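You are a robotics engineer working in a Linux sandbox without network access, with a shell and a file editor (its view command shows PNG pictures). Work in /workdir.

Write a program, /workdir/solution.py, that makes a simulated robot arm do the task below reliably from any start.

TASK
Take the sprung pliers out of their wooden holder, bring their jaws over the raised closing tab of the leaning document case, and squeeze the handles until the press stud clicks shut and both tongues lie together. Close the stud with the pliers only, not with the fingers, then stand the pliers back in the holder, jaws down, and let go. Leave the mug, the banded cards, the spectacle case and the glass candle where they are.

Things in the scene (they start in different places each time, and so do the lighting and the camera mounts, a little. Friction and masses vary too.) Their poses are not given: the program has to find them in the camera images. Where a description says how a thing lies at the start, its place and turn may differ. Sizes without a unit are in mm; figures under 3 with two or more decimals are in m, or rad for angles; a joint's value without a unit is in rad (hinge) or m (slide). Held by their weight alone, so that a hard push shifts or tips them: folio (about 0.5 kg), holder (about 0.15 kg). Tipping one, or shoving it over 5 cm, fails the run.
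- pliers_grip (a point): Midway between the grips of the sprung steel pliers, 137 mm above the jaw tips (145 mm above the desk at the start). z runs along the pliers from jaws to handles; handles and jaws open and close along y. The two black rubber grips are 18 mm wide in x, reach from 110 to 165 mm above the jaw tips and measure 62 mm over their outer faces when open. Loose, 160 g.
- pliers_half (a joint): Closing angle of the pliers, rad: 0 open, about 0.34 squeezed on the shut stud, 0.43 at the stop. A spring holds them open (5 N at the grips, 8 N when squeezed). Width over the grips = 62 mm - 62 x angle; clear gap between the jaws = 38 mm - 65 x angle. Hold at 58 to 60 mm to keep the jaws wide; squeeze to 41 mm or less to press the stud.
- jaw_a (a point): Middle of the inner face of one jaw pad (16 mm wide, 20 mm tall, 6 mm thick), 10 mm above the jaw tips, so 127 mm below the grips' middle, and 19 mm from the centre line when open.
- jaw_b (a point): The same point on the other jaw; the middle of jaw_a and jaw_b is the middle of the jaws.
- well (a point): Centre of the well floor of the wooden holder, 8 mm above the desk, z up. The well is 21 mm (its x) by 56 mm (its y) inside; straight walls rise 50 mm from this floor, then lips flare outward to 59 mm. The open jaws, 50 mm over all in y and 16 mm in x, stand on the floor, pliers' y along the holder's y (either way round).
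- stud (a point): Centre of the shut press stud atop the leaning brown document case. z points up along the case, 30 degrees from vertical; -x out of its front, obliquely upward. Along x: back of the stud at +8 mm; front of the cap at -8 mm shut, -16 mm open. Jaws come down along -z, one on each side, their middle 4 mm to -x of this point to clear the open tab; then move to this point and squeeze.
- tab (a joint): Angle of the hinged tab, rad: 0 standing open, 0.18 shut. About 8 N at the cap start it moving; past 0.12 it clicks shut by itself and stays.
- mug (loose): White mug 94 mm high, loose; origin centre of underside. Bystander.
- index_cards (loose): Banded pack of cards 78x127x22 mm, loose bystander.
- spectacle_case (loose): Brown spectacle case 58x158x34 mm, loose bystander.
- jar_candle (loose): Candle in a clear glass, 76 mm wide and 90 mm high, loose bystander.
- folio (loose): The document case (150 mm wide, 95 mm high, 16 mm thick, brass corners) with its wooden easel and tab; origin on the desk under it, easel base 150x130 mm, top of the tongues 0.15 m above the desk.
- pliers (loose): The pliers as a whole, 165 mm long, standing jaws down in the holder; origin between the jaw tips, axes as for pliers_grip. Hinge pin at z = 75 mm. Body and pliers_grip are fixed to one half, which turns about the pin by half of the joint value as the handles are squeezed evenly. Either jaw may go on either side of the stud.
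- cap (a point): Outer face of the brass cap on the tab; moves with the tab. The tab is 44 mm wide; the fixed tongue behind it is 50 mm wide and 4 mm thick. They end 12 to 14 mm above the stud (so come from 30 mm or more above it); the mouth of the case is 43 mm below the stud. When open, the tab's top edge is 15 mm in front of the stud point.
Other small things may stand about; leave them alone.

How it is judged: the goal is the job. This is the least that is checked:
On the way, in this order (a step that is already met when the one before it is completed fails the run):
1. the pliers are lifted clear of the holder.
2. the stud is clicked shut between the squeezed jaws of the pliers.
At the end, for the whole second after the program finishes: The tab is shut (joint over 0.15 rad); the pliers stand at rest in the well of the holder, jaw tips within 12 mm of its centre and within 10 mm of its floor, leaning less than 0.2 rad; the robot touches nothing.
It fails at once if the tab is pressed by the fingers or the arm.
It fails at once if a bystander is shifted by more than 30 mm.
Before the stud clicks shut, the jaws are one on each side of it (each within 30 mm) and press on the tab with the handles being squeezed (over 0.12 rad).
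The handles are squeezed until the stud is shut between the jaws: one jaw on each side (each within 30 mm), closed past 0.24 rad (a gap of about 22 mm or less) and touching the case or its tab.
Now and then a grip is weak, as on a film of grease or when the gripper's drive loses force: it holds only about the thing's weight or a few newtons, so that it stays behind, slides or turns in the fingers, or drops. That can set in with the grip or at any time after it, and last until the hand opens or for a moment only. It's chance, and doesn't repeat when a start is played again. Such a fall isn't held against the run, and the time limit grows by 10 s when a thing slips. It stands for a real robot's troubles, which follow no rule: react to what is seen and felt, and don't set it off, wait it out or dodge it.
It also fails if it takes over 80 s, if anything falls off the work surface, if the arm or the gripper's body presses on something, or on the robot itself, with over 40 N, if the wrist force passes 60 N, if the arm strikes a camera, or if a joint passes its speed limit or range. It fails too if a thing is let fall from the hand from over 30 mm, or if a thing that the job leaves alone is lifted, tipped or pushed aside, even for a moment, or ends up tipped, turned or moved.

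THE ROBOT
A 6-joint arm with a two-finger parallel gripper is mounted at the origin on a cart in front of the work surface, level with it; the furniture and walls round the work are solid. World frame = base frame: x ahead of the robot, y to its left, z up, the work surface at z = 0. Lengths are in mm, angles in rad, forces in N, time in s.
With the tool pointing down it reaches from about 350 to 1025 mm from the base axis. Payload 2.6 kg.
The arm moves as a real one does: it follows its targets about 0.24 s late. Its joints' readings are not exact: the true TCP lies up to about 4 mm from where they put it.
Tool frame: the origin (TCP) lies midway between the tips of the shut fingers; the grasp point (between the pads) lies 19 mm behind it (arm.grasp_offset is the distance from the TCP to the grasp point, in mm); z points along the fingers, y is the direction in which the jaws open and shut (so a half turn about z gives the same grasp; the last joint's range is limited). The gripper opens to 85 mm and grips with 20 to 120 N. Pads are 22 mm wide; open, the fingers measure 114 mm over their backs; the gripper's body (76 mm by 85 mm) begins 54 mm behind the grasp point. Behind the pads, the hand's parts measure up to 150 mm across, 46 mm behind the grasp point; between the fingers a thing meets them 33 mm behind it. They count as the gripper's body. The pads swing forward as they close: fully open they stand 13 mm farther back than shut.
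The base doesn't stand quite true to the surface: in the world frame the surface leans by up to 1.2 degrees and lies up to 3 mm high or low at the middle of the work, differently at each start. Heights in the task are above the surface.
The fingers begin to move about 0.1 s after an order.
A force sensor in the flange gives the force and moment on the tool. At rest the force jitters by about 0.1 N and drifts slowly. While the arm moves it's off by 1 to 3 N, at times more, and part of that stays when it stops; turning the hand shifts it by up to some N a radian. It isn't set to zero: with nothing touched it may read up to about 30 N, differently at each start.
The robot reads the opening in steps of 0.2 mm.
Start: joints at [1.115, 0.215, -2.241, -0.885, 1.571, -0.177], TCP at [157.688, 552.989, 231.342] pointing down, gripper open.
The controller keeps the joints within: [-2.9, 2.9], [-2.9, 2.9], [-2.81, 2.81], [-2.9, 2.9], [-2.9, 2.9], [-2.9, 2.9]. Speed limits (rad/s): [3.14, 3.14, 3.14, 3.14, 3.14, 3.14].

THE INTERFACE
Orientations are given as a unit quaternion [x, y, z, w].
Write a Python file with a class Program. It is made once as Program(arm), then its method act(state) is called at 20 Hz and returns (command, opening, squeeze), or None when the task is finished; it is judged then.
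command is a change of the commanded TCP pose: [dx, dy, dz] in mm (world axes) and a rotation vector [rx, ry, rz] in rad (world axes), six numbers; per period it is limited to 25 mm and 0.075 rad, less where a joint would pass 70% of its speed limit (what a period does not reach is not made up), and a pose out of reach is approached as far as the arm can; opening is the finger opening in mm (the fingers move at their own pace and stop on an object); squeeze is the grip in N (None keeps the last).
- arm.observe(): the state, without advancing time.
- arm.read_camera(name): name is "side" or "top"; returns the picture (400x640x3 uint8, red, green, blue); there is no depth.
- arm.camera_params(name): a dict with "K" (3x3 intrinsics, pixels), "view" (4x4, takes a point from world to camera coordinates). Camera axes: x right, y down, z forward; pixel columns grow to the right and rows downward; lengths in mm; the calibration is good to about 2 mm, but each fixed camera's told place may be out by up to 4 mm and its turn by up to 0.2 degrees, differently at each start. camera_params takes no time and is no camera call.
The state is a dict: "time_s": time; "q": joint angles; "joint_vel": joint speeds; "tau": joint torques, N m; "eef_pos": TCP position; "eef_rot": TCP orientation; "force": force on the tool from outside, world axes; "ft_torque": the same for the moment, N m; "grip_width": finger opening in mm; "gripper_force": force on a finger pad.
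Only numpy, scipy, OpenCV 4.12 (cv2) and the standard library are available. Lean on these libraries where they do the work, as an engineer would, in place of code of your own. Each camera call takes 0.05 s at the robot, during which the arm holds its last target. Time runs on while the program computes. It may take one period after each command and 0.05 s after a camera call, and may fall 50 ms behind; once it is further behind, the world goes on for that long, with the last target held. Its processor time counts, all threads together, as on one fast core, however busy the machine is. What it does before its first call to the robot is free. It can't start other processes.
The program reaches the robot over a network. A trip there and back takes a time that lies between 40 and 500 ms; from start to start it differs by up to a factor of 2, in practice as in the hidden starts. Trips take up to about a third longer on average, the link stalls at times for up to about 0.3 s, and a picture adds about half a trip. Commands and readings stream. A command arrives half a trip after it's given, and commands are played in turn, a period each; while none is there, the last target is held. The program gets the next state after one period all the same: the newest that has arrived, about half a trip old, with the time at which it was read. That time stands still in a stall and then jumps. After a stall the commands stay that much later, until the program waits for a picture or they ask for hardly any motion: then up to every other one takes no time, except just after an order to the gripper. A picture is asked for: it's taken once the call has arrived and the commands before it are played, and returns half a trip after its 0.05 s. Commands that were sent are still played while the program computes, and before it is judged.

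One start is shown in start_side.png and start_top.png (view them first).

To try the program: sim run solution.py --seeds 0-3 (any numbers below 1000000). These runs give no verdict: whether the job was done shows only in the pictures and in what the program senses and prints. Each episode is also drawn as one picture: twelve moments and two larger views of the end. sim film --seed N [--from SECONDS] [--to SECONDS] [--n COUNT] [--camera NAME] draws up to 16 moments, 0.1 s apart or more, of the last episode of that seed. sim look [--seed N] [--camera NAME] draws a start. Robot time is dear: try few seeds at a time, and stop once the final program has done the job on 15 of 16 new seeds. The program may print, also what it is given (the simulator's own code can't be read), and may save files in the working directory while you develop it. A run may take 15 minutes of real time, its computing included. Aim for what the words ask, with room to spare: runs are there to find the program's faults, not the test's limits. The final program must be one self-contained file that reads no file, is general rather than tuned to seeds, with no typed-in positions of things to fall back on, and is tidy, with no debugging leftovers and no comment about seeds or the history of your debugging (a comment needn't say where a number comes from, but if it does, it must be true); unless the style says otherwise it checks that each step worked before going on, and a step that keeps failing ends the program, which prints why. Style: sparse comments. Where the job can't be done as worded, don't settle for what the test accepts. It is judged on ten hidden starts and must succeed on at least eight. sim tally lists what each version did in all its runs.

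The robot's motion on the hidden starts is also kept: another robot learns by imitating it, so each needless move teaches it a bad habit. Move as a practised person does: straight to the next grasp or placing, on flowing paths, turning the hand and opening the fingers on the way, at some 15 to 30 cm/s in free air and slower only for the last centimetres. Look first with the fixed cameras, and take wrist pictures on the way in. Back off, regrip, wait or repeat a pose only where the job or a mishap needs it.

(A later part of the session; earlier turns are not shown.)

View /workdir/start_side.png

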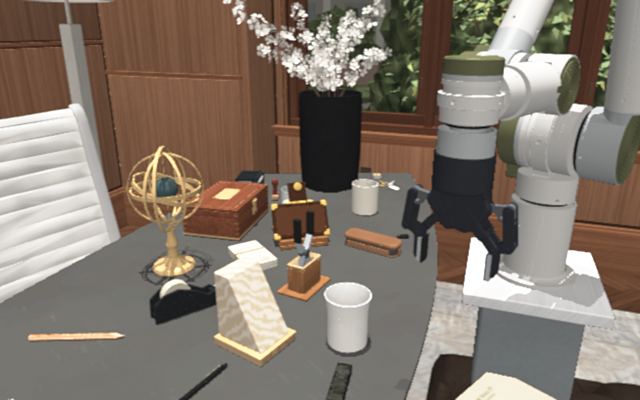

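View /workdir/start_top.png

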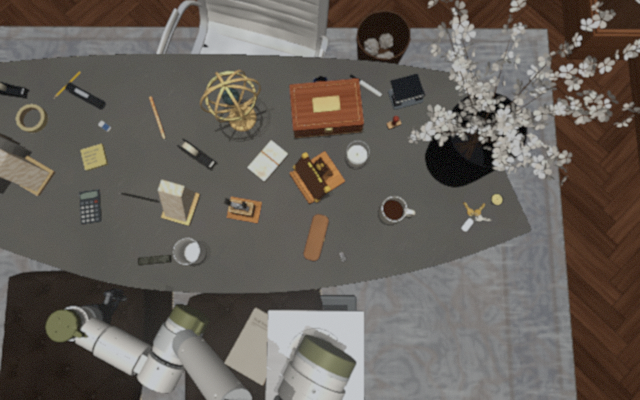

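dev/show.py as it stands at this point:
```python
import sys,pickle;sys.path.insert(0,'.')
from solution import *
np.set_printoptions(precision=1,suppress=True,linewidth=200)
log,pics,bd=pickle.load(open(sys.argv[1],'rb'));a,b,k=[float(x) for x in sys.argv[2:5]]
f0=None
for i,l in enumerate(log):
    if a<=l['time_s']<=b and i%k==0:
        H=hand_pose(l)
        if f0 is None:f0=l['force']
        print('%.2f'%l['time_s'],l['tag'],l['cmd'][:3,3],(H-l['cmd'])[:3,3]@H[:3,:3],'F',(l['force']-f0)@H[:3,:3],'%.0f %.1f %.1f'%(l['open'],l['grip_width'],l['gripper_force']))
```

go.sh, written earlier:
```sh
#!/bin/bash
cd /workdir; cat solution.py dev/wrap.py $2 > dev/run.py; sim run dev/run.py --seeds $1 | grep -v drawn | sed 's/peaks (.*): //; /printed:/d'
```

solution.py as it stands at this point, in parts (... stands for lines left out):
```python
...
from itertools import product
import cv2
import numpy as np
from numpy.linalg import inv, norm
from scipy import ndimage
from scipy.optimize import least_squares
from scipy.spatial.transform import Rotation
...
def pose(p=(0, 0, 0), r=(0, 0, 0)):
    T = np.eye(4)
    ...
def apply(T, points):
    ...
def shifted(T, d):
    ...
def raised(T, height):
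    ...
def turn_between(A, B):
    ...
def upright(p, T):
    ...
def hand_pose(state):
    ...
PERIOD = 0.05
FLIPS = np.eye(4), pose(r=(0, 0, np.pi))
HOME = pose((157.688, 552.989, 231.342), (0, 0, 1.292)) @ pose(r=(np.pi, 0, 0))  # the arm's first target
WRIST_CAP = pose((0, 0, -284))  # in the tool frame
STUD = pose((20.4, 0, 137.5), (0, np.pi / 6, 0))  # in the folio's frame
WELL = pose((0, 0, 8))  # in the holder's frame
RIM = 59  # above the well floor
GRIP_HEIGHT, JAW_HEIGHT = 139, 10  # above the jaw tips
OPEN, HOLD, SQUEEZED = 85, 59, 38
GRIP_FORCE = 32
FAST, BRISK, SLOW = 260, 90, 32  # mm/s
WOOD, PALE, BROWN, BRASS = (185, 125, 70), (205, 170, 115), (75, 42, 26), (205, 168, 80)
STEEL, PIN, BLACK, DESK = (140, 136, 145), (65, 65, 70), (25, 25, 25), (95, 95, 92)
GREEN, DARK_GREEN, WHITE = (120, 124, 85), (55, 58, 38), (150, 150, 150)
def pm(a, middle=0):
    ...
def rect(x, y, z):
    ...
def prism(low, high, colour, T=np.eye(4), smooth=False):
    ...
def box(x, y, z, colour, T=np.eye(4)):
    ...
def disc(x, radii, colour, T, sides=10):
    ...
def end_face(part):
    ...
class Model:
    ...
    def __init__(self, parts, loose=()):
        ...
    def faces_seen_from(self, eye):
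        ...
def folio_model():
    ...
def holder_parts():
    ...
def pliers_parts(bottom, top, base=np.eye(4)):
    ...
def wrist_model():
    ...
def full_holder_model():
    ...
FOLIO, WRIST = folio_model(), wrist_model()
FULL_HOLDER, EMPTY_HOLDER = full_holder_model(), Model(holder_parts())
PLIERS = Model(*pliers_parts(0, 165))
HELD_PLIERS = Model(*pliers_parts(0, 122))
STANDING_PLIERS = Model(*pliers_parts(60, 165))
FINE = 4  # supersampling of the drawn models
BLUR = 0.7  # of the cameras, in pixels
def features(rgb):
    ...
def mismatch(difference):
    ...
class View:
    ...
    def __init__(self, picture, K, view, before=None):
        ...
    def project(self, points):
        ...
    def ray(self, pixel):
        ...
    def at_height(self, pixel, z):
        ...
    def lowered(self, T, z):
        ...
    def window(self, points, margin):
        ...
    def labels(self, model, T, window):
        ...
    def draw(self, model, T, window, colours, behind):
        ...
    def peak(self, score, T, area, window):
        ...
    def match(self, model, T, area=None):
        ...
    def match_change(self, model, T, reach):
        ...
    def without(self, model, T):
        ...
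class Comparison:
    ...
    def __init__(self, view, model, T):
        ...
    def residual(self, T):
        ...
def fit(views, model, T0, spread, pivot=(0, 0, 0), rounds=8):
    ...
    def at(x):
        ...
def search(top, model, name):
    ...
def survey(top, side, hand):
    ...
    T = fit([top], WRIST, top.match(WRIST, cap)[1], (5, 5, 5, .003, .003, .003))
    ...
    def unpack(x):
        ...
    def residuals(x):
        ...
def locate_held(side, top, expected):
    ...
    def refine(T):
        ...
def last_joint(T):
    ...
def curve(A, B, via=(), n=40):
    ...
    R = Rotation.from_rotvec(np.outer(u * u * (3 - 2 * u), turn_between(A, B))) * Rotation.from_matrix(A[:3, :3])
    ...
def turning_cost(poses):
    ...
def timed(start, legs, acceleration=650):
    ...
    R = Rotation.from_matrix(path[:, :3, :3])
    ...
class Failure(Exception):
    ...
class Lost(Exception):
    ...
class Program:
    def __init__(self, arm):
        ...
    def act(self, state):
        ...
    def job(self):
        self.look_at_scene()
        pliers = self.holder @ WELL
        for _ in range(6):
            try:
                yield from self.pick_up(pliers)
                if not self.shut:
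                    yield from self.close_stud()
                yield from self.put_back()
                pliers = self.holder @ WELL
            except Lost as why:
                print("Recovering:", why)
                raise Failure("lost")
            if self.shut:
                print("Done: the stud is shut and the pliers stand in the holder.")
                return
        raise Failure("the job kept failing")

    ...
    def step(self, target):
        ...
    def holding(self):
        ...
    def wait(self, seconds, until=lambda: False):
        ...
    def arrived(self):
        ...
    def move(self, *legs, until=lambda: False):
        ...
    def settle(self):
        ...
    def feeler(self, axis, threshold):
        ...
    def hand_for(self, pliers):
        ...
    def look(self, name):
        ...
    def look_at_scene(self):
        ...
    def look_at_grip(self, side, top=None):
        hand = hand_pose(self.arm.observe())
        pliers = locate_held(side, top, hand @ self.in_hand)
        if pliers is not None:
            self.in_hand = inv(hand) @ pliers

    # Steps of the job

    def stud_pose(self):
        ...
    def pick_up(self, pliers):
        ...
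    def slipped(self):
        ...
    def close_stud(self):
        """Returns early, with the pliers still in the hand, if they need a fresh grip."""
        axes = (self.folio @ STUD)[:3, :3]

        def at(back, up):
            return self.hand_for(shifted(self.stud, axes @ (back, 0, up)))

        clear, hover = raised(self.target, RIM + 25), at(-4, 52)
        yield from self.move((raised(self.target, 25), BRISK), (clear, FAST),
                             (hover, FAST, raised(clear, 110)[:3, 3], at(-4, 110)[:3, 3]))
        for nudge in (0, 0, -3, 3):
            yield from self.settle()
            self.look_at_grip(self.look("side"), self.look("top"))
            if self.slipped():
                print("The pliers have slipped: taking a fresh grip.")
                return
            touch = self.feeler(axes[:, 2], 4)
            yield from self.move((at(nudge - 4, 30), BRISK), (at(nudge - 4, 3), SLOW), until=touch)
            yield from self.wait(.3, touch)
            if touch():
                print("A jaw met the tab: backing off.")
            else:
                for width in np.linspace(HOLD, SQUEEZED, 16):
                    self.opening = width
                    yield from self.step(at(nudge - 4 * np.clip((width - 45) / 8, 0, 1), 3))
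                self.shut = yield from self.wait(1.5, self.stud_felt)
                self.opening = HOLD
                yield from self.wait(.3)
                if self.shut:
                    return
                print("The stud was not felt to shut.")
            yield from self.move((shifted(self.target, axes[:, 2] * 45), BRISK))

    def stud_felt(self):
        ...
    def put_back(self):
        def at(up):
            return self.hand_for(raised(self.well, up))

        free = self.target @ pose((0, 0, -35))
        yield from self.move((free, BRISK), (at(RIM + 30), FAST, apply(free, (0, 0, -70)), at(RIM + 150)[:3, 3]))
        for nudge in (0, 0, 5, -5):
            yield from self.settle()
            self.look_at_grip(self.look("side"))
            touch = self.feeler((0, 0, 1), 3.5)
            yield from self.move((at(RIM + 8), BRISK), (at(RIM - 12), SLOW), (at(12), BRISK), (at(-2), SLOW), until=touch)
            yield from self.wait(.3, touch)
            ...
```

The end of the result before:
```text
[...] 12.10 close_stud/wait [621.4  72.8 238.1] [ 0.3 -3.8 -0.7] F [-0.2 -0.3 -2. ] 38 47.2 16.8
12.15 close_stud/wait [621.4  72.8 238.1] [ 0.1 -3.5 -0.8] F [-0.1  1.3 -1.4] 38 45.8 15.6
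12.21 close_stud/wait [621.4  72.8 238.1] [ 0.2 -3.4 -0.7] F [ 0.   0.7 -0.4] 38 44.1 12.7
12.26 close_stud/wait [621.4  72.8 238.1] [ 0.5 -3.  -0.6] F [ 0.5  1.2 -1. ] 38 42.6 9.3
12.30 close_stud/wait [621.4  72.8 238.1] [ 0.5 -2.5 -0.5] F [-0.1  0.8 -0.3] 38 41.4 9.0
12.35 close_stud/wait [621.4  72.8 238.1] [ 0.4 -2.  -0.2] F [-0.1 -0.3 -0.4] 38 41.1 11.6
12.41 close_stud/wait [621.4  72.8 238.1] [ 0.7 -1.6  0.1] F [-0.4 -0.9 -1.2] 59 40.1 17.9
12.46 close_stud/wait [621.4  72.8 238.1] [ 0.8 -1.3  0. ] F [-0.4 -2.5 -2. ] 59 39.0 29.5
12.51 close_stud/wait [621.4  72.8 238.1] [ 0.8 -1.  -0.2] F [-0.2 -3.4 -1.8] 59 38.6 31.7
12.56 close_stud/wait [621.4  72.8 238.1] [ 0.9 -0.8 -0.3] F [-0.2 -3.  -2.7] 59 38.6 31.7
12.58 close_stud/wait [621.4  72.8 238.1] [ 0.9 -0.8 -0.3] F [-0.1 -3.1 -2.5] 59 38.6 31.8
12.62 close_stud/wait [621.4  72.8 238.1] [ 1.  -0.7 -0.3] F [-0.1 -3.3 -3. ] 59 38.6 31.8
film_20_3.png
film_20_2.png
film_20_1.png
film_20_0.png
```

```bash
cd /workdir; python3 - <<'E'
s=open('solution.py').read()
s=s.replace("at(-4, 52)","at(-5, 52)").replace("at(-4, 110)","at(-5, 110)").replace("nudge - 4, ","nudge - 5, ").replace("at(nudge - 4 * np","at(nudge - 1 - 4 * np")
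s=s.replace("""        if pliers is not None:
            self.in_hand = inv(hand) @ pliers
""","""        if pliers is not None:
            self.in_hand = inv(hand) @ pliers
            if norm(turn_between(self.grasp, self.in_hand)) < .08:
                self.in_hand[:3, :3] = self.grasp[:3, :3]
""")
s=s.replace("""            yield from self.wait(.3, touch)
            if (hand""","""            yield from self.wait(1, lambda: touch() or self.arrived())
            if (hand""")
s=s.replace("""                raise Failure("lost")""","""                yield from self.move((raised(self.target, 30), FAST), (HOME, FAST))
                yield from self.settle()
                self.look("top"), self.look("side")
                raise Failure("lost")""")
open('solution.py','w').write(s)
E
dev/go.sh 4-15
```

```text
seed 4: ran (24.77 s, 1.13 s of it while the program computed)
  {'wrist_N': 10.34, 'joint_speed': 0.37}
      t=10.4 tips [-4.5 -0.5 -2.5] turn deg [0. 0. 0.] pres [0.83, 0.71] cpu 0.09
      t=17.9 tips [-2.2  4.1 -2.8] turn deg [0. 0. 0.] pres [0.74] cpu 0.03
    Done: the stud is shut and the pliers stand in the holder.
    /workdir/data/r_22326260.pkl
seed 5: ran (23.17 s, 1.26 s of it while the program computed)
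  {'wrist_N': 17.24, 'joint_speed': 0.42}
      t=9.5 tips [-1.2 -0.3 -1.7] turn deg [0. 0. 0.] pres [0.84, 0.59] cpu 0.07
      t=17.2 tips [ 4.1 -2.5 -0.6] turn deg [0. 0. 0.] pres [0.71] cpu 0.05
    Done: the stud is shut and the pliers stand in the holder.
    /workdir/data/r_22323571.pkl
seed 6: ran (24.58 s, 1.12 s of it while the program computed)
  {'wrist_N': 16.63, 'joint_speed': 0.35}
      t=9.9 tips [ 2.9  2.5 -0.7] turn deg [0. 0. 0.] pres [0.75, 0.66] cpu 0.08
      t=18.0 tips [ 6.1  0.1 -0.8] turn deg [0. 0. 0.] pres [0.58] cpu 0.04
    Done: the stud is shut and the pliers stand in the holder.
    /workdir/data/r_22325226.pkl
seed 7: ran (21.55 s, 1.11 s of it while the program computed)
  {'wrist_N': 10.48, 'joint_speed': 0.36}
      t=9.2 tips [ 1.8  3.2 -3.2] turn deg [0. 0. 0.] pres [0.8, 0.62] cpu 0.09
      t=15.5 tips [-0.1  6.3 -2.1] turn deg [0. 0. 0.] pres [0.78] cpu 0.03
    Done: the stud is shut and the pliers stand in the holder.
    /workdir/data/r_22322545.pkl
seed 8: ran (23.22 s, 1.18 s of it while the program computed)
  {'wrist_N': 9.35, 'joint_speed': 0.38}
      t=9.4 tips [-1.5  1.5 -2.4] turn deg [0. 0. 0.] pres [0.84, 0.67] cpu 0.07
      t=16.8 tips [ 0.8  1.1 -2.6] turn deg [0. 0. 0.] pres [0.76] cpu 0.04
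    Done: the stud is shut and the pliers stand in the holder.
    /workdir/data/r_22350308.pkl
seed 9: ran (22.76 s, 1.13 s of it while the program computed)
  {'wrist_N': 10.53, 'joint_speed': 0.31}
      t=9.2 tips [ 2.4 -2.3 -2.9] turn deg [0. 0. 0.] pres [0.82, 0.31] cpu 0.09
      t=16.5 tips [ 0.5 -2.7 -5.2] turn deg [0. 0. 0.] pres [0.41] cpu 0.04
    Done: the stud is shut and the pliers stand in the holder.
    /workdir/data/r_22350104.pkl
seed 10: ran (23.93 s, 1.17 s of it while the program computed)
  {'wrist_N': 10.65, 'joint_speed': 0.33}
      t=10.4 tips [ 1.   0.8 -0.9] turn deg [0. 0. 0.] pres [0.82, 0.66] cpu 0.08
      t=17.5 tips [-2.   2.2 -2.1] turn deg [0. 0. 0.] pres [0.72] cpu 0.03
    Done: the stud is shut and the pliers stand in the holder.
    /workdir/data/r_22353103.pkl
seed 11: ran (24.38 s, 1.23 s of it while the program computed)
  {'wrist_N': 20.34, 'joint_speed': 0.31}
      t=9.8 tips [ 1.5  1.  -2.2] turn deg [0. 0. 0.] pres [0.76, 0.59] cpu 0.08
      t=17.9 tips [-1.5  0.9 -1.3] turn deg [0. 0. 0.] pres [0.75] cpu 0.05
    Done: the stud is shut and the pliers stand in the holder.
    /workdir/data/r_22353503.pkl
seed 12: ran (23.79 s, 1.19 s of it while the program computed)
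  {'wrist_N': 10.66, 'joint_speed': 0.33}
      t=9.7 tips [ 2.  -2.  -2.4] turn deg [0. 0. 0.] pres [0.84, 0.33] cpu 0.10
      t=17.3 tips [ 0.5  1.3 -3.6] turn deg [0. 0. 0.] pres [0.59] cpu 0.04
    Done: the stud is shut and the pliers stand in the holder.
    /workdir/data/r_22377440.pkl
seed 13: ran (22.55 s, 1.12 s of it while the program computed)
  {'wrist_N': 10.06, 'joint_speed': 0.4}
      t=9.5 tips [ 1.  -0.2 -2.4] turn deg [0. 0. 0.] pres [0.82, 0.58] cpu 0.09
      t=16.2 tips [-5.1 -0.6 -3.4] turn deg [0. 0. 0.] pres [0.71] cpu 0.04
    Done: the stud is shut and the pliers stand in the holder.
    /workdir/data/r_22376099.pkl
seed 14: ran (23.2 s, 1.2 s of it while the program computed)
  {'wrist_N': 16.32, 'joint_speed': 0.3}
      t=9.1 tips [ 3.2  1.8 -2.4] turn deg [0. 0. 0.] pres [0.75, 0.71] cpu 0.09
      t=16.6 tips [-0.   3.1 -2.4] turn deg [0. 0. 0.] pres [0.79] cpu 0.04
    Done: the stud is shut and the pliers stand in the holder.
    /workdir/data/r_22378913.pkl
seed 15: ran (25.57 s, 1.08 s of it while the program computed)
  {'wrist_N': 15.28, 'joint_speed': 0.32}
      t=10.3 tips [-1.5 -2.6  0.1] turn deg [0. 0. 0.] pres [0.85, 0.71] cpu 0.07
      t=18.7 tips [ 2.6 -1.  -0.5] turn deg [0. 0. 0.] pres [0.75] cpu 0.04
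    Done: the stud is shut and the pliers stand in the holder.
    /workdir/data/r_22384483.pkl
12 run
```

```bash
cd /workdir; cat > dev/sum.py <<'E'
import sys,pickle,glob;sys.path.insert(0,'.')
from solution import *
np.set_printoptions(precision=1,suppress=True,linewidth=200)
rows=[]
for f in sys.argv[1:]:
    log,pics,bd=pickle.load(open(f,'rb'))
    tags=[l['tag'] for l in log];F=np.array([l['force'] for l in log]);w=np.array([l['grip_width'] for l in log]);g=np.array([l['gripper_force'] for l in log]);H=[hand_pose(l) for l in log];t=np.array([l['time_s'] for l in log]);op=np.array([l['open'] for l in log])
    i0=np.argmax(w<75);d=(F[i0:i0+14]-F[i0-4:i0].mean(0))@H[i0][:3,:3];pk=d[np.argmax(norm(d,axis=1))]
    s0=np.argmax(w<58.6);ih=np.argmax(t>pics[3]['st']['time_s']);d=(F[ih:s0]-F[ih])@H[ih][:3,:3];dn=d[np.argmax(norm(d,axis=1))]
    d=(F[s0:s0+25]-F[s0-5:s0].mean(0))@H[s0][:3,:3];sgn=np.sign(H[s0][:3,1]@(pics[3]['folio'][:3,0]));c=np.argmax(abs(d[:,1])>1.3);c2=np.argmax(g[s0:]>11)
    ip=np.argmax(t>pics[4]['st']['time_s']);e=ip+np.argmax(w[ip:]>62);dp=(F[ip:e]-F[ip])@H[ip][:3,:3];z=np.array([h[2,3] for h in H[ip:e]])-H[i0+2][2,3]
    hi=dp[z>8]
    print(f[-12:-4],'grasp',pk,'descend',dn,'1st side w=%.1f f=%.1f both w=%.1f end %.1f'%(w[s0+c],d[c,1]*sgn,w[s0+c2],w.min()),'insert',hi[np.argmax(norm(hi,axis=1))],'down',dp[np.argmax(norm(dp,axis=1))],'dz %.1f'%z.min(),'q6 %.2f'%np.abs([l['q'][5] for l in log]).max())
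    r=[]
    for p in pics[2:6]:
        v=View(p['im'],p['cam']['K'],p['cam']['view']);T=hand_pose(p['st'])@p['in_hand'] if p['in_hand'] is not None else p['holder']
        u=v.project(apply(T,(0,0,55)));r.append(cv2.resize(cv2.getRectSubPix(p['im'],(90,90),tuple(u)),(200,200),interpolation=cv2.INTER_CUBIC))
    rows.append(np.hstack(r))
if len(rows)%2:rows.append(rows[0]*0)
cv2.imwrite('pics/A.png',np.vstack([np.hstack(rows[i:i+2]) for i in range(0,len(rows),2)])[...,::-1])
E
python3 dev/sum.py $(for n in 22326260 22323571 22325226 22322545 22350308 22350104 22353103 22353503 22377440 22376099 22378913 22384483; do echo data/r_$n.pkl; done)
```

View /workdir/pics/A.png

```text
22326260 grasp [  2.8   1.8 -11. ] descend [ 1.3 -0.9  0.7] 1st side w=50.0 f=-1.6 both w=51.0 end 40.3 insert [ 1.8 -0.5  0.8] down [  2.5  -2.5 -11.9] dz -0.3 q6 2.58
22323571 grasp [ -1.   -0.9 -10.7] descend [-0.9 -0.3 -1.5] 1st side w=52.1 f=-2.2 both w=49.7 end 39.5 insert [-0.4  0.9 -1.4] down [ -0.2  -5.5 -18.9] dz 0.1 q6 1.89
22325226 grasp [ 0.4  0.7 -7.9] descend [ 0.3  1.  -2. ] 1st side w=56.5 f=-1.3 both w=49.9 end 39.9 insert [ 0.6 -1.2  1.1] down [  0.9  -4.  -17.8] dz 0.4 q6 2.18
22322545 grasp [ -0.1  -0.1 -10.6] descend [ 0.6 -0.4 -1.7] 1st side w=55.4 f=-2.8 both w=49.7 end 39.0 insert [-0.2  0.2 -2.4] down [ -1.3  -0.4 -12. ] dz -0.0 q6 0.79
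22350308 grasp [  0.7   0.6 -10.9] descend [ 0.3 -0.2 -1.4] 1st side w=52.1 f=-2.6 both w=49.9 end 38.8 insert [ 1.  -0.8  0.8] down [  1.2  -0.2 -10.5] dz -0.0 q6 2.11
22350104 grasp [  1.7  -0.8 -13. ] descend [-0.2  1.3  1.5] 1st side w=46.8 f=1.7 both w=49.5 end 39.7 insert [ 0.5 -0.6 -1.7] down [ 0.5 -0.6 -1.7] dz 1.4 q6 1.34
22353103 grasp [ -1.5  -0.7 -11.6] descend [ 0.2  1.1 -1. ] 1st side w=52.3 f=-2.0 both w=49.7 end 39.5 insert [-0.5 -1.   1.2] down [ -1.5  -1.2 -12.4] dz -0.9 q6 0.93
22353503 grasp [ -1.9   5.4 -19.6] descend [-1.   1.4  0.5] 1st side w=49.5 f=-1.4 both w=49.5 end 38.6 insert [-1.3  1.1  0.2] down [ -1.6   5.5 -21.5] dz -0.3 q6 1.08
22377440 grasp [ -0.6   0.3 -10.9] descend [-0.  -0.5  1.7] 1st side w=51.2 f=1.4 both w=48.7 end 40.3 insert [ 1.1 -0.6  0. ] down [-0.6  0.1 -8.8] dz 1.8 q6 1.45
22376099 grasp [-0.3 -0.3 -9.7] descend [-0.4 -0.   0.9] 1st side w=49.7 f=-1.7 both w=49.7 end 39.0 insert [-0.1 -1.9  0.1] down [ 0.4 -0.8 -9.8] dz 0.4 q6 2.19
22378913 grasp [ -1.1   1.6 -14.9] descend [ 0.8 -0.2 -1.6] 1st side w=53.7 f=-2.5 both w=48.5 end 38.6 insert [0.5 0.3 1.4] down [ -1.8   3.4 -17.7] dz 0.0 q6 0.98
22384483 grasp [  1.6  -5.4 -22.8] descend [ 0.8  1.3 -1.5] 1st side w=52.1 f=1.4 both w=48.5 end 39.7 insert [1.  1.2 0.1] down [  1.2  -3.9 -17.3] dz 0.8 q6 1.98
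```

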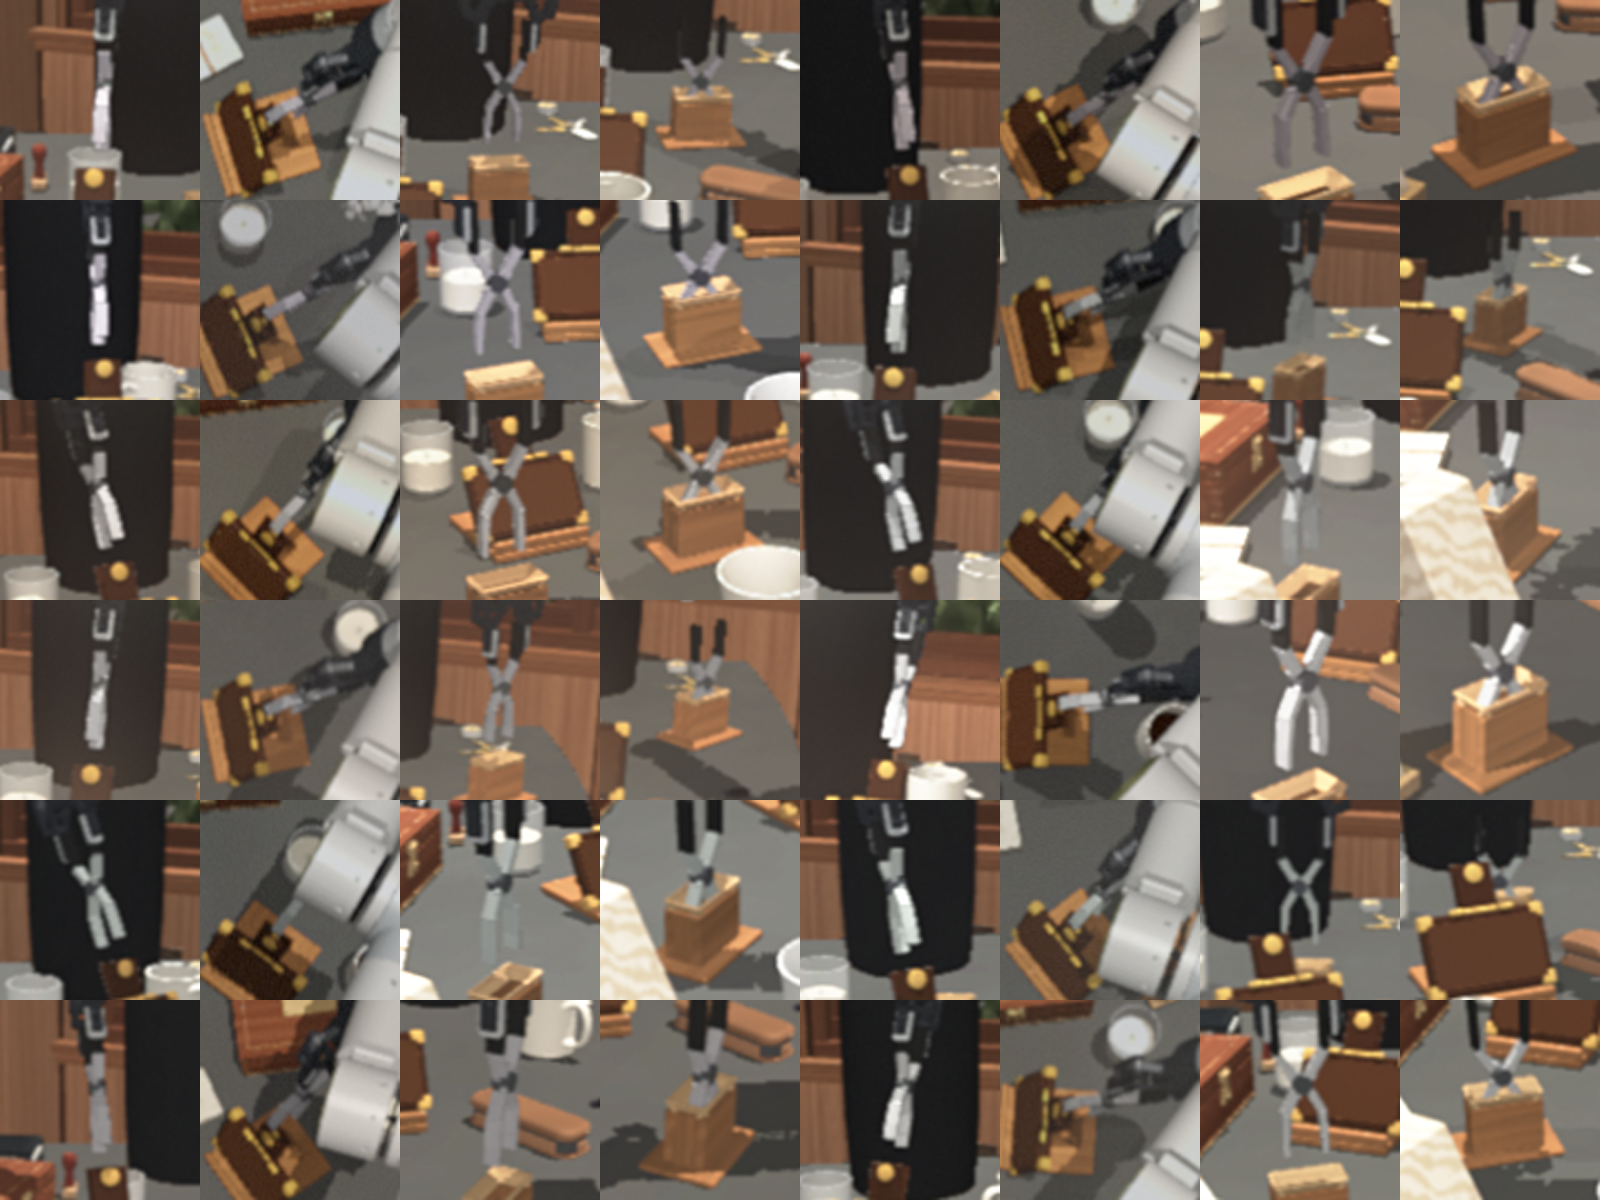

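```bash
cd /workdir; sed -i 's/at(-2), SLOW/at(-1), SLOW/; s/at(nudge - 1 - 4 \* np/at(nudge - 1.5 - 4 * np/; s/at(-5, /at(-5.5, /g; s/nudge - 5, /nudge - 5.5, /g' solution.py
cat > dev/fault.py <<'E'

_Q=Program
class Program(_Q):
    _n=0;_done=False;_left=0
    def act(s,st):
        r=super().act(st)
        if r is None: return r
        tag=s._tag()
        if not s._done and s.in_hand is not None:
            tips=(s.target@s.in_hand)[:3,3];dh=norm((tips-s.well[:3,3])[:2]);ds=norm(tips-s.stud[:3,3]);z=tips[2]
            c={'lift':z>20,'mid':dh>ds*.8,'early':dh>50,'hover':'settle' in tag,'in':ds<12,'sq':s.opening<42,'back':'put_back' in tag and dh<ds,'above':'put_back/settle' in tag}[FAULT[0]]
            if c: s._done=True;s._left=FAULT[1];print('  FAULT',FAULT,st['time_s'])
        if s._left>0:
            s._left-=1;return r[0],FAULT[2],r[2]
        return r
E
cat > dev/gof.sh <<'E'
#!/bin/bash
cd /workdir; n=dev/run_$2_$3.py; (cat solution.py dev/wrap.py dev/fault.py; echo "FAULT=('$2',$3,${4:-64})") > $n; sim run $n --seeds $1 | grep -v drawn | sed 's/peaks (.*): //; /printed:/d'; rm $n
E
chmod +x dev/gof.sh; dev/gof.sh 0-1 mid 12; dev/gof.sh 2-3 hover 12;  dev/gof.sh 4-5 in 12; dev/gof.sh 6-7 above 12
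```

```text
seed 0: ran (43.42 s, 1.35 s of it while the program computed)
  {'wrist_N': 15.23, 'joint_speed': 0.41}
      FAULT ('mid', 12, 64) 8.3
      t=9.6 tips [ 2.8 -9.2 -0.9] turn deg [-4.3 -0.1 -3.1] pres [0.62, 0.46] cpu 0.08
    A jaw met the tab: backing off.
      t=12.0 tips [  3.  -12.2  -0. ] turn deg [-5.8 -0.5 -3.3] pres [0.62, 0.49] cpu 0.09
    A jaw met the tab: backing off.
      t=16.3 tips [  0.8 -24.1 -22.7] turn deg [-9.   0.9 -0.4] pres [0.81, 0.44] cpu 0.18
    The pliers have slipped: taking a fresh grip.
      t=20.1 tips [ -3.1 -23.3 -24.7] turn deg [-8.5  2.1 -0.5] pres [0.88] cpu 0.03
      t=30.1 tips [ 2.5 -1.8 -2. ] turn deg [0. 0. 0.] pres [0.81, 0.65] cpu 0.07
      t=36.7 tips [ 3.  -0.1 -4.3] turn deg [0. 0. 0.] pres [0.83] cpu 0.03
    Done: the stud is shut and the pliers stand in the holder.
    /workdir/data/r_22483739.pkl
seed 1: stopped at 13.71 s: the arm or the gripper's body pressed on something with over 40 N (13.71 s, 0.98 s of it while the program computed)
  {'wrist_N': 50.76, 'joint_speed': 0.68}
      FAULT ('mid', 12, 64) 9.35
    Recovering: the pliers left the fingers
2 run
seed 2: stopped at 29.48 s: the force at the wrist passed 60 N (29.48 s, 1.35 s of it while the program computed)
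  {'wrist_N': 63.19, 'joint_speed': 0.4}
      FAULT ('hover', 12, 64) 8.625
      t=9.3 tips [ 3.7 -3.8 -3.6] turn deg [0. 0. 0.] pres [0.7, 0.4] cpu 0.07
    A jaw met the tab: backing off.
      t=12.1 tips [ 3.9 -2.4 -5.4] turn deg [0. 0. 0.] pres [0.74, 0.53] cpu 0.07
    The stud was not felt to shut.
      t=18.4 tips [ 4.3 -8.8 -9.5] turn deg [0. 0. 0.] pres [0.79, 0.56] cpu 0.08
    The pliers have slipped: taking a fresh grip.
      t=23.6 tips [  7.4 -13.5  -6.1] turn deg [0. 0. 0.] pres [0.55] cpu 0.04
seed 3: ran (30.56 s, 1.88 s of it while the program computed)
  {'wrist_N': 36.86, 'joint_speed': 0.43}
      FAULT ('hover', 12, 64) 8.225
      t=8.9 tips [ 6.3 -7.2 -7.4] turn deg [0. 0. 0.] pres [0.56, -1.17] cpu 0.21
    A jaw met the tab: backing off.
      t=12.4 tips [-8.4 -9.1 -4.5] turn deg [0. 0. 0.] pres [0.74, 0.03] cpu 0.19
      t=19.9 tips [ 14.4 -10.8  -1.3] turn deg [0. 0. 0.] pres [0.73] cpu 0.22
    The jaws met the rim: backing off.
      t=22.8 tips [ 16.3 -10.7   8.9] turn deg [0. 0. 0.] pres [0.65] cpu 0.21
    The jaws met the rim: backing off.
    Recovering: the pliers left the fingers
    Stopped: lost
    /workdir/data/r_22520058.pkl
2 run
seed 4: ran (20.37 s, 1.18 s of it while the program computed)
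  {'wrist_N': 15.01, 'joint_speed': 0.37}
      t=10.4 tips [-4.4 -0.8 -2.4] turn deg [0. 0. 0.] pres [0.83, 0.72] cpu 0.07
      FAULT ('in', 12, 64) 12.375
    Recovering: the pliers left the fingers
    Stopped: lost
    /workdir/data/r_22549983.pkl
seed 5: ran (18.27 s, 1.17 s of it while the program computed)
  {'wrist_N': 8.6, 'joint_speed': 0.42}
      t=9.4 tips [-1.4 -1.  -1.6] turn deg [0. 0. 0.] pres [0.86, 0.6] cpu 0.06
      FAULT ('in', 12, 64) 11.0583
    Recovering: the pliers left the fingers
    Stopped: lost
    /workdir/data/r_22546379.pkl
2 run
seed 6: ran (24.8 s, 1.3 s of it while the program computed)
  {'wrist_N': 8.76, 'joint_speed': 0.35}
      t=9.9 tips [ 2.6  0.6 -0.3] turn deg [0. 0. 0.] pres [0.75, 0.69] cpu 0.09
      FAULT ('above', 12, 64) 17.0333
      t=18.0 tips [ -2.2   4.1 -52. ] turn deg [0. 0. 0.] pres [0.26] cpu 0.18
    Recovering: the pliers left the fingers
    Stopped: lost
    /workdir/data/r_22583527.pkl
seed 7: ran (22.67 s, 1.27 s of it while the program computed)
  {'wrist_N': 10.45, 'joint_speed': 0.36}
      t=9.2 tips [ 1.8  2.3 -2.9] turn deg [0. 0. 0.] pres [0.81, 0.66] cpu 0.09
      FAULT ('above', 12, 64) 14.7167
      t=15.5 tips [  3.4   0.4 -53.2] turn deg [0. 0. 0.] pres [0.45] cpu 0.15
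    Recovering: the pliers left the fingers
    Stopped: lost
    /workdir/data/r_22581200.pkl
2 run
```

```bash
cd /workdir; sim film --seed 1 --from 9.5 --to 13.7 --n 8; sim film --seed 2 --from 9 --to 29.4 --n 16; ls -t pics | head -12; python3 dev/show.py data/r_22520058.pkl 8 26 3
```

```text
picture: /workdir/pics/part_1_1.png
picture: /workdir/pics/part_2_2.png
part_2_2.png
part_1_1.png
film_40_7.png
film_40_6.png
film_38_5.png
film_38_4.png
film_36_3.png
film_36_2.png
film_34_1.png
film_34_0.png
A.png
film_32_15.png
8.03 close_stud/move [641.5  68.3 286.7] [ 66.1 -59.2   5.7] F [0. 0. 0.] 59 59.0 4.0
8.19 close_stud/move [639.9  68.5 282.4] [ 37.6 -44.7  -3.4] F [-1.4  1.3  0.8] 59 59.0 4.0
8.35 close_stud/settle/wait [639.9  68.5 282.4] [ 16.5 -26.1  -6.4] F [-0.3  2.8 -0.8] 59 59.0 4.1
8.49 close_stud/settle/wait [639.9  68.5 282.4] [  5.1 -11.4  -4.2] F [-1.   3.2  0.1] 59 59.0 4.1
8.62 close_stud/settle/wait [639.9  68.5 282.4] [ 1.3 -4.9  0.2] F [-0.2  2.2  1.2] 59 59.0 4.1
8.73 close_stud/settle/wait [639.9  68.5 282.4] [ 0.7 -2.3  0.1] F [-0.3  3.2  1.7] 59 64.0 3.8
8.93 close_stud/move [639.2  68.4 282. ] [ 0.8 -0.4 -0.9] F [0.1 2.  0.4] 59 64.0 4.0
10.18 close_stud/move [629.9  67.4 276.4] [ 4.2  4.8 -9.9] F [0.1 1.8 0.3] 59 59.0 4.5
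10.36 close_stud/move [624.1  67.2 271.8] [  6.3   7.2 -16.5] F [-0.4  2.1  0.4] 59 59.0 4.5
10.52 close_stud/move [621.9  68.  267.7] [  6.1   7.1 -21. ] F [ 0.3  2.  -1. ] 59 59.0 4.5
10.63 close_stud/move [619.6  68.8 263.5] [  3.6   5.3 -17. ] F [-0.5  2.6  2.1] 59 59.0 4.5
10.80 close_stud/move [617.3  69.5 259.4] [  1.4   1.6 -16.3] F [0.1 1.9 0. ] 59 59.0 4.5
10.94 close_stud/move [615.1  70.3 255.2] [  0.7   0.5 -17. ] F [-0.4  2.1 -1.5] 59 59.0 5.3
11.07 close_stud/move [618.5  69.1 261.5] [ 0.5  0.9 -8.1] F [ 0.2  2.  -6.3] 59 59.0 6.8
11.25 close_stud/move [624.9  67.  273.2] [-0.6  0.3 13.8] F [ 0.3  1.2 -3. ] 59 59.0 5.8
11.41 close_stud/move [631.3  64.8 284.9] [-1.1  0.5 30.9] F [ 0.1  1.4 -5.4] 59 59.0 5.5
11.56 close_stud/move [636.   63.2 293.5] [-1.1  0.4 41.2] F [-0.3  1.3 -2.3] 59 59.0 4.9
11.67 close_stud/settle/wait [636.4  63.1 294.2] [-0.8 -0.6 38. ] F [-0.3  2.8  2.5] 59 59.0 3.5
11.79 close_stud/settle/wait [636.4  63.1 294.2] [ 0.6 -0.9 23.7] F [-0.   1.8  0.9] 59 59.0 3.6
12.00 close_stud/settle/wait [636.4  63.1 294.2] [ 1.9 -1.3  6.8] F [0.7 2.5 0.5] 59 59.0 3.6
12.16 close_stud/settle/wait [636.4  63.1 294.2] [ 1.  -0.5  2.3] F [-0.2  2.5  0.9] 59 59.0 3.6
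12.31 close_stud/settle/wait [636.4  63.1 294.2] [ 0.4 -0.2  1.1] F [0.  2.3 0.5] 59 59.0 3.6
13.46 close_stud/move [634.1  67.5 288.9] [-3.5  0.4 -6.4] F [0.1 2.4 0.8] 59 59.0 3.6
13.59 close_stud/move [629.9  75.8 279.1] [ -9.9   1.3 -18.2] F [-0.1  2.3  1. ] 59 59.0 3.6
13.75 close_stud/move [626.7  81.9 271.5] [-14.7   1.9 -27.2] F [-0.1  2.1  0.7] 59 59.0 3.6
13.93 close_stud/move [624.4  82.7 267.4] [-14.7   2.5 -30.2] F [-0.2  2.3 -0.1] 59 59.0 3.6
14.08 close_stud/move [622.1  83.4 263.2] [-10.4   2.  -24. ] F [-0.4  0.9  0.7] 59 59.0 3.6
14.20 close_stud/move [619.9  84.2 259.1] [ -5.1   1.1 -20.6] F [0.1 2.5 1.4] 59 59.0 3.6
14.36 close_stud/move [617.6  85.  254.9] [ -1.5   0.7 -18.3] F [-0.2  2.1  0. ] 59 59.0 3.6
14.52 close_stud/move [615.3  85.7 250.8] [ -0.5   0.8 -17. ] F [-0.1  1.8  0.3] 59 59.0 3.6
14.68 close_stud/move [614.1  86.2 248.5] [ -0.3   0.7 -14.3] F [-0.2  2.1  0.5] 59 59.0 3.6
14.78 close_stud/wait [614.1  86.2 248.5] [ -0.1   0.4 -12.1] F [-0.6  2.3  0.2] 59 59.0 3.6
14.93 close_stud/wait [614.1  86.2 248.5] [ 0.2 -0.1 -7.8] F [-0.4  0.2 -0.6] 59 59.0 4.4
14.93 close_stud [614.1  86.2 248.5] [ 0.2 -0.1 -7.8] F [-0.4  0.2 -0.6] 56 59.0 4.4
15.28 close_stud [614.5  86.  248.2] [ 0.  -0.6 -0.7] F [-0.3  0.6 -0.1] 52 59.0 4.3
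15.44 close_stud [616.2  85.4 247.2] [ 0.  -2.6 -0.3] F [-0.5  0.6  0.1] 48 59.0 4.4
15.59 close_stud [617.4  85.1 246.5] [-0.  -4.1 -0.1] F [-0.2  0.   0.3] 44 55.2 6.7
15.67 close_stud [617.4  85.1 246.5] [-0.  -4.1 -0. ] F [ 0.2  1.1 -0.2] 39 53.5 6.5
15.86 close_stud/wait [617.4  85.1 246.5] [ 0.1 -3.8 -0.7] F [-0.   0.6 -0.5] 38 48.1 14.7
16.02 close_stud/wait [617.4  85.1 246.5] [ 0.1 -2.9 -0.8] F [-0.6  3.2  0.8] 38 43.4 11.8
16.19 close_stud/wait [617.4  85.1 246.5] [ 0.4 -1.5  0.3] F [-0.4  1.5  1.9] 59 38.8 23.0
16.33 close_stud/wait [617.4  85.1 246.5] [ 0.5 -0.6  0.3] F [-0.2  1.8  1.2] 59 38.4 19.4
16.48 put_back/move [618.9  84.5 249.3] [ 0.7 -0.3  3.4] F [-0.1  1.2  1. ] 59 38.4 19.4
16.63 put_back/move [625.1  82.4 260.6] [ 0.6 -0.1 15.9] F [-0.4  1.7  0.2] 59 54.1 5.6
16.79 put_back/move [631.4  80.3 272.3] [ 0.7 -0.1 29.4] F [-0.3  1.9  0.6] 59 59.0 3.6
16.94 put_back/move [636.5  79.7 286.8] [ 0.   3.1 42.7] F [1.  1.3 1.2] 59 59.0 3.6
17.07 put_back/move [626.7  90.6 302.3] [-7.3 21.9 44.1] F [0.4 1.8 1. ] 59 59.0 3.6
17.23 put_back/move [606.8 107.7 311.2] [-17.2  47.5  26.4] F [-0.5  3.1  0.9] 59 59.0 3.6
17.38 put_back/move [585.1 125.3 315.8] [-27.4  71.7   5.2] F [-0.8  3.3  0.4] 59 59.0 3.6
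17.53 put_back/move [562.7 143.  317.7] [-41.3  88.  -14. ] F [-2.9  3.6  3.5] 59 59.0 3.5
17.62 put_back/move [540.  160.8 317.6] [-51.9  98.4 -31.4] F [ 0.2  1.  -0.7] 59 59.0 3.6
17.82 put_back/move [517.  178.5 315.7] [-63.   84.  -37.4] F [1.3 1.3 2. ] 59 59.0 3.6
17.96 put_back/move [494.  196.2 312. ] [-74.4  79.2 -42.6] F [-1.   1.2  0.5] 59 59.0 3.6
18.14 put_back/move [471.  213.8 306.1] [-81.3  63.5 -42.8] F [-3.1  1.9  0.7] 59 59.0 3.5
18.29 put_back/move [448.1 231.1 297.6] [-88.5  52.8 -45.9] F [ 0.5  2.5 -0. ] 59 59.0 3.5
18.44 put_back/move [425.8 248.  285.3] [-93.6  41.  -50.8] F [0.9 1.2 0.3] 59 59.0 3.5
18.58 put_back/move [405.  263.7 267.1] [-96.4  29.3 -60.6] F [-1.4  1.4  1.2] 59 59.0 3.5
18.74 put_back/move [391.3 273.9 243.2] [-87.1  14.5 -71.9] F [-0.3  1.1  2.1] 59 59.0 3.5
18.88 put_back/move [388.  276.4 226.9] [-67.5   4.2 -74.5] F [-0.6  0.9  1.6] 59 59.0 3.5
19.03 put_back/move [387.6 276.7 220.6] [-43.7  -0.1 -63.9] F [-0.2  0.2  0.1] 59 59.0 3.5
19.18 put_back/settle/wait [387.6 276.7 220.6] [-23.2   0.9 -46.1] F [-0.1 -1.5  0.1] 59 59.0 3.5
19.32 put_back/settle/wait [387.6 276.7 220.6] [-10.9   0.9 -25.5] F [-0.5 -0.5  1.8] 59 59.0 3.5
19.48 put_back/settle/wait [387.6 276.7 220.6] [ -5.8   1.3 -12.5] F [-1.1 -0.3  1.8] 59 59.0 3.5
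19.64 put_back/settle/wait [387.6 276.7 220.6] [-3.4  1.2 -5.8] F [-0.8 -0.1  0.6] 59 59.0 3.5
19.76 put_back/settle/wait [387.6 276.7 220.6] [-1.8  0.6 -2.9] F [-1.2 -0.2  1.1] 59 59.0 3.5
19.93 put_back/move [388.1 276.4 220. ] [-0.1  0.4 -1.7] F [-0.2 -0.   0.7] 59 59.0 3.5
20.72 put_back/move [394.3 272.4 211.9] [ 7.9  0.6 -8.7] F [-0.3 -0.3  0.9] 59 59.0 3.5
20.87 put_back/move [401.9 267.5 201.9] [ 16.9   1.3 -18.7] F [-0.7 -0.   0.8] 59 59.0 3.5
21.01 put_back/move [406.9 264.3 194.6] [ 22.3   2.5 -25.2] F [-0.4 -0.1  0.7] 59 59.0 3.5
21.15 put_back/move [406.9 264.3 189.8] [ 18.3   2.5 -24.5] F [-0.3 -0.1  0.6] 59 59.0 3.5
21.31 put_back/move [406.9 264.3 185. ] [  9.6   1.3 -19.7] F [-0.5 -0.   1.7] 59 59.0 3.5
21.46 put_back/move [406.9 264.3 180.2] [  3.2   0.3 -16.7] F [-0.5  0.1  0.6] 59 59.0 3.5
21.61 put_back/move [406.9 264.3 187.5] [-1.5  2.  -7.2] F [  0.   -3.7 -14.9] 59 59.0 7.8
21.75 put_back/move [406.9 264.3 201. ] [-2.7  2.1 10.1] F [ -0.2  -3.7 -16.9] 59 59.0 8.6
21.92 put_back/move [406.9 264.3 214. ] [-2.5  1.7 28. ] F [ -0.9  -3.1 -14.6] 59 59.0 7.8
22.07 put_back/move [406.9 264.3 217.4] [-1.7  0.9 31.9] F [-2.   1.2 -6.4] 59 59.0 6.0
22.22 put_back/settle/wait [406.9 264.3 217.4] [ 1.9 -2.9 28. ] F [-0.1 -1.   3.2] 59 59.0 3.9
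22.33 put_back/settle/wait [406.9 264.3 217.4] [ 1.  -1.9 17.2] F [ 1.  -0.2  1. ] 59 59.0 4.0
22.51 put_back/settle/wait [406.9 264.3 217.4] [ 0.5 -1.2  6.2] F [ 0.1 -0.3  0.6] 59 59.0 4.0
22.67 put_back/settle/wait [406.9 264.3 217.4] [ 0.1 -0.8  2.3] F [-0.7 -0.3  0.9] 59 59.0 4.0
22.82 put_back/move [406.9 264.3 216.5] [-0.  -0.6  0.2] F [-0.6 -0.4  1.6] 59 59.0 4.0
23.59 put_back/move [407.5 264.  205.6] [  0.6  -0.1 -11.7] F [-0.8  0.1  1.7] 59 59.0 4.0
23.74 put_back/move [408.3 263.7 192.1] [  1.4  -0.2 -25.2] F [-0.5  0.2  1.6] 59 59.0 4.0
23.88 put_back/move [408.6 263.5 183.8] [  1.8  -0.2 -33.6] F [-0.6 -0.2  1.5] 59 59.0 4.0
24.04 put_back/move [408.6 263.5 179. ] [ -1.    3.1 -35.9] F [-1.8  1.2 -0.4] 59 59.0 4.0
24.19 put_back/move [408.6 263.5 174.2] [  0.5   1.2 -26.3] F [-0.6 -0.1  1.2] 59 59.0 4.0
24.32 put_back/move [408.6 263.5 169.4] [  0.1   1.  -22.1] F [-1.2 -0.1  1.5] 59 59.0 4.0
24.49 put_back/move [408.6 263.5 167.1] [ -1.3   1.5 -18. ] F [-0.3 -2.2 -9.1] 59 59.0 6.2
24.57 put_back/move [408.6 263.5 178. ] [-2.7  3.1 -6.3] F [ -0.2  -2.3 -17.3] 59 59.0 9.0
24.77 put_back/move [408.6 263.5 191.5] [-3.9  3.7 12.1] F [ -1.1  -4.9 -25.7] 59 59.0 10.7
24.95 put_back/move [408.6 263.5 204.3] [-5.7  5.1 27.1] F [ -1.5  -5.1 -37.4] 59 59.0 10.7
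25.07 put_back/settle/wait [408.6 263.5 207.2] [-5.   4.7 30.2] F [ -3.2  -0.3 -27.8] 59 59.0 5.6
25.25 move [408.6 263.5 208. ] [ 1.9 -1.6 29.4] F [-0.7  0.4  2.7] 59 59.0 0.0
25.39 move [408.6 263.5 220.2] [ 1.7 -1.3 30. ] F [-0.5  0.4  0.9] 59 59.0 2.0
25.55 move [402.2 270.9 237. ] [-8.  -4.3 36.8] F [-0.7  0.3  0.7] 59 59.0 2.0
25.70 move [378.3 298.4 236.5] [-42.4 -16.9  31.4] F [-0.9 -0.8  1.7] 59 59.0 2.0
25.85 move [356.3 323.9 236. ] [-73.8 -29.   22.6] F [-1.5 -0.7  1.6] 59 59.0 2.0
25.94 move [336.3 347.  235.5] [-102.6  -39.1   12.1] F [-2.7 -1.8  2. ] 59 59.0 1.9
```

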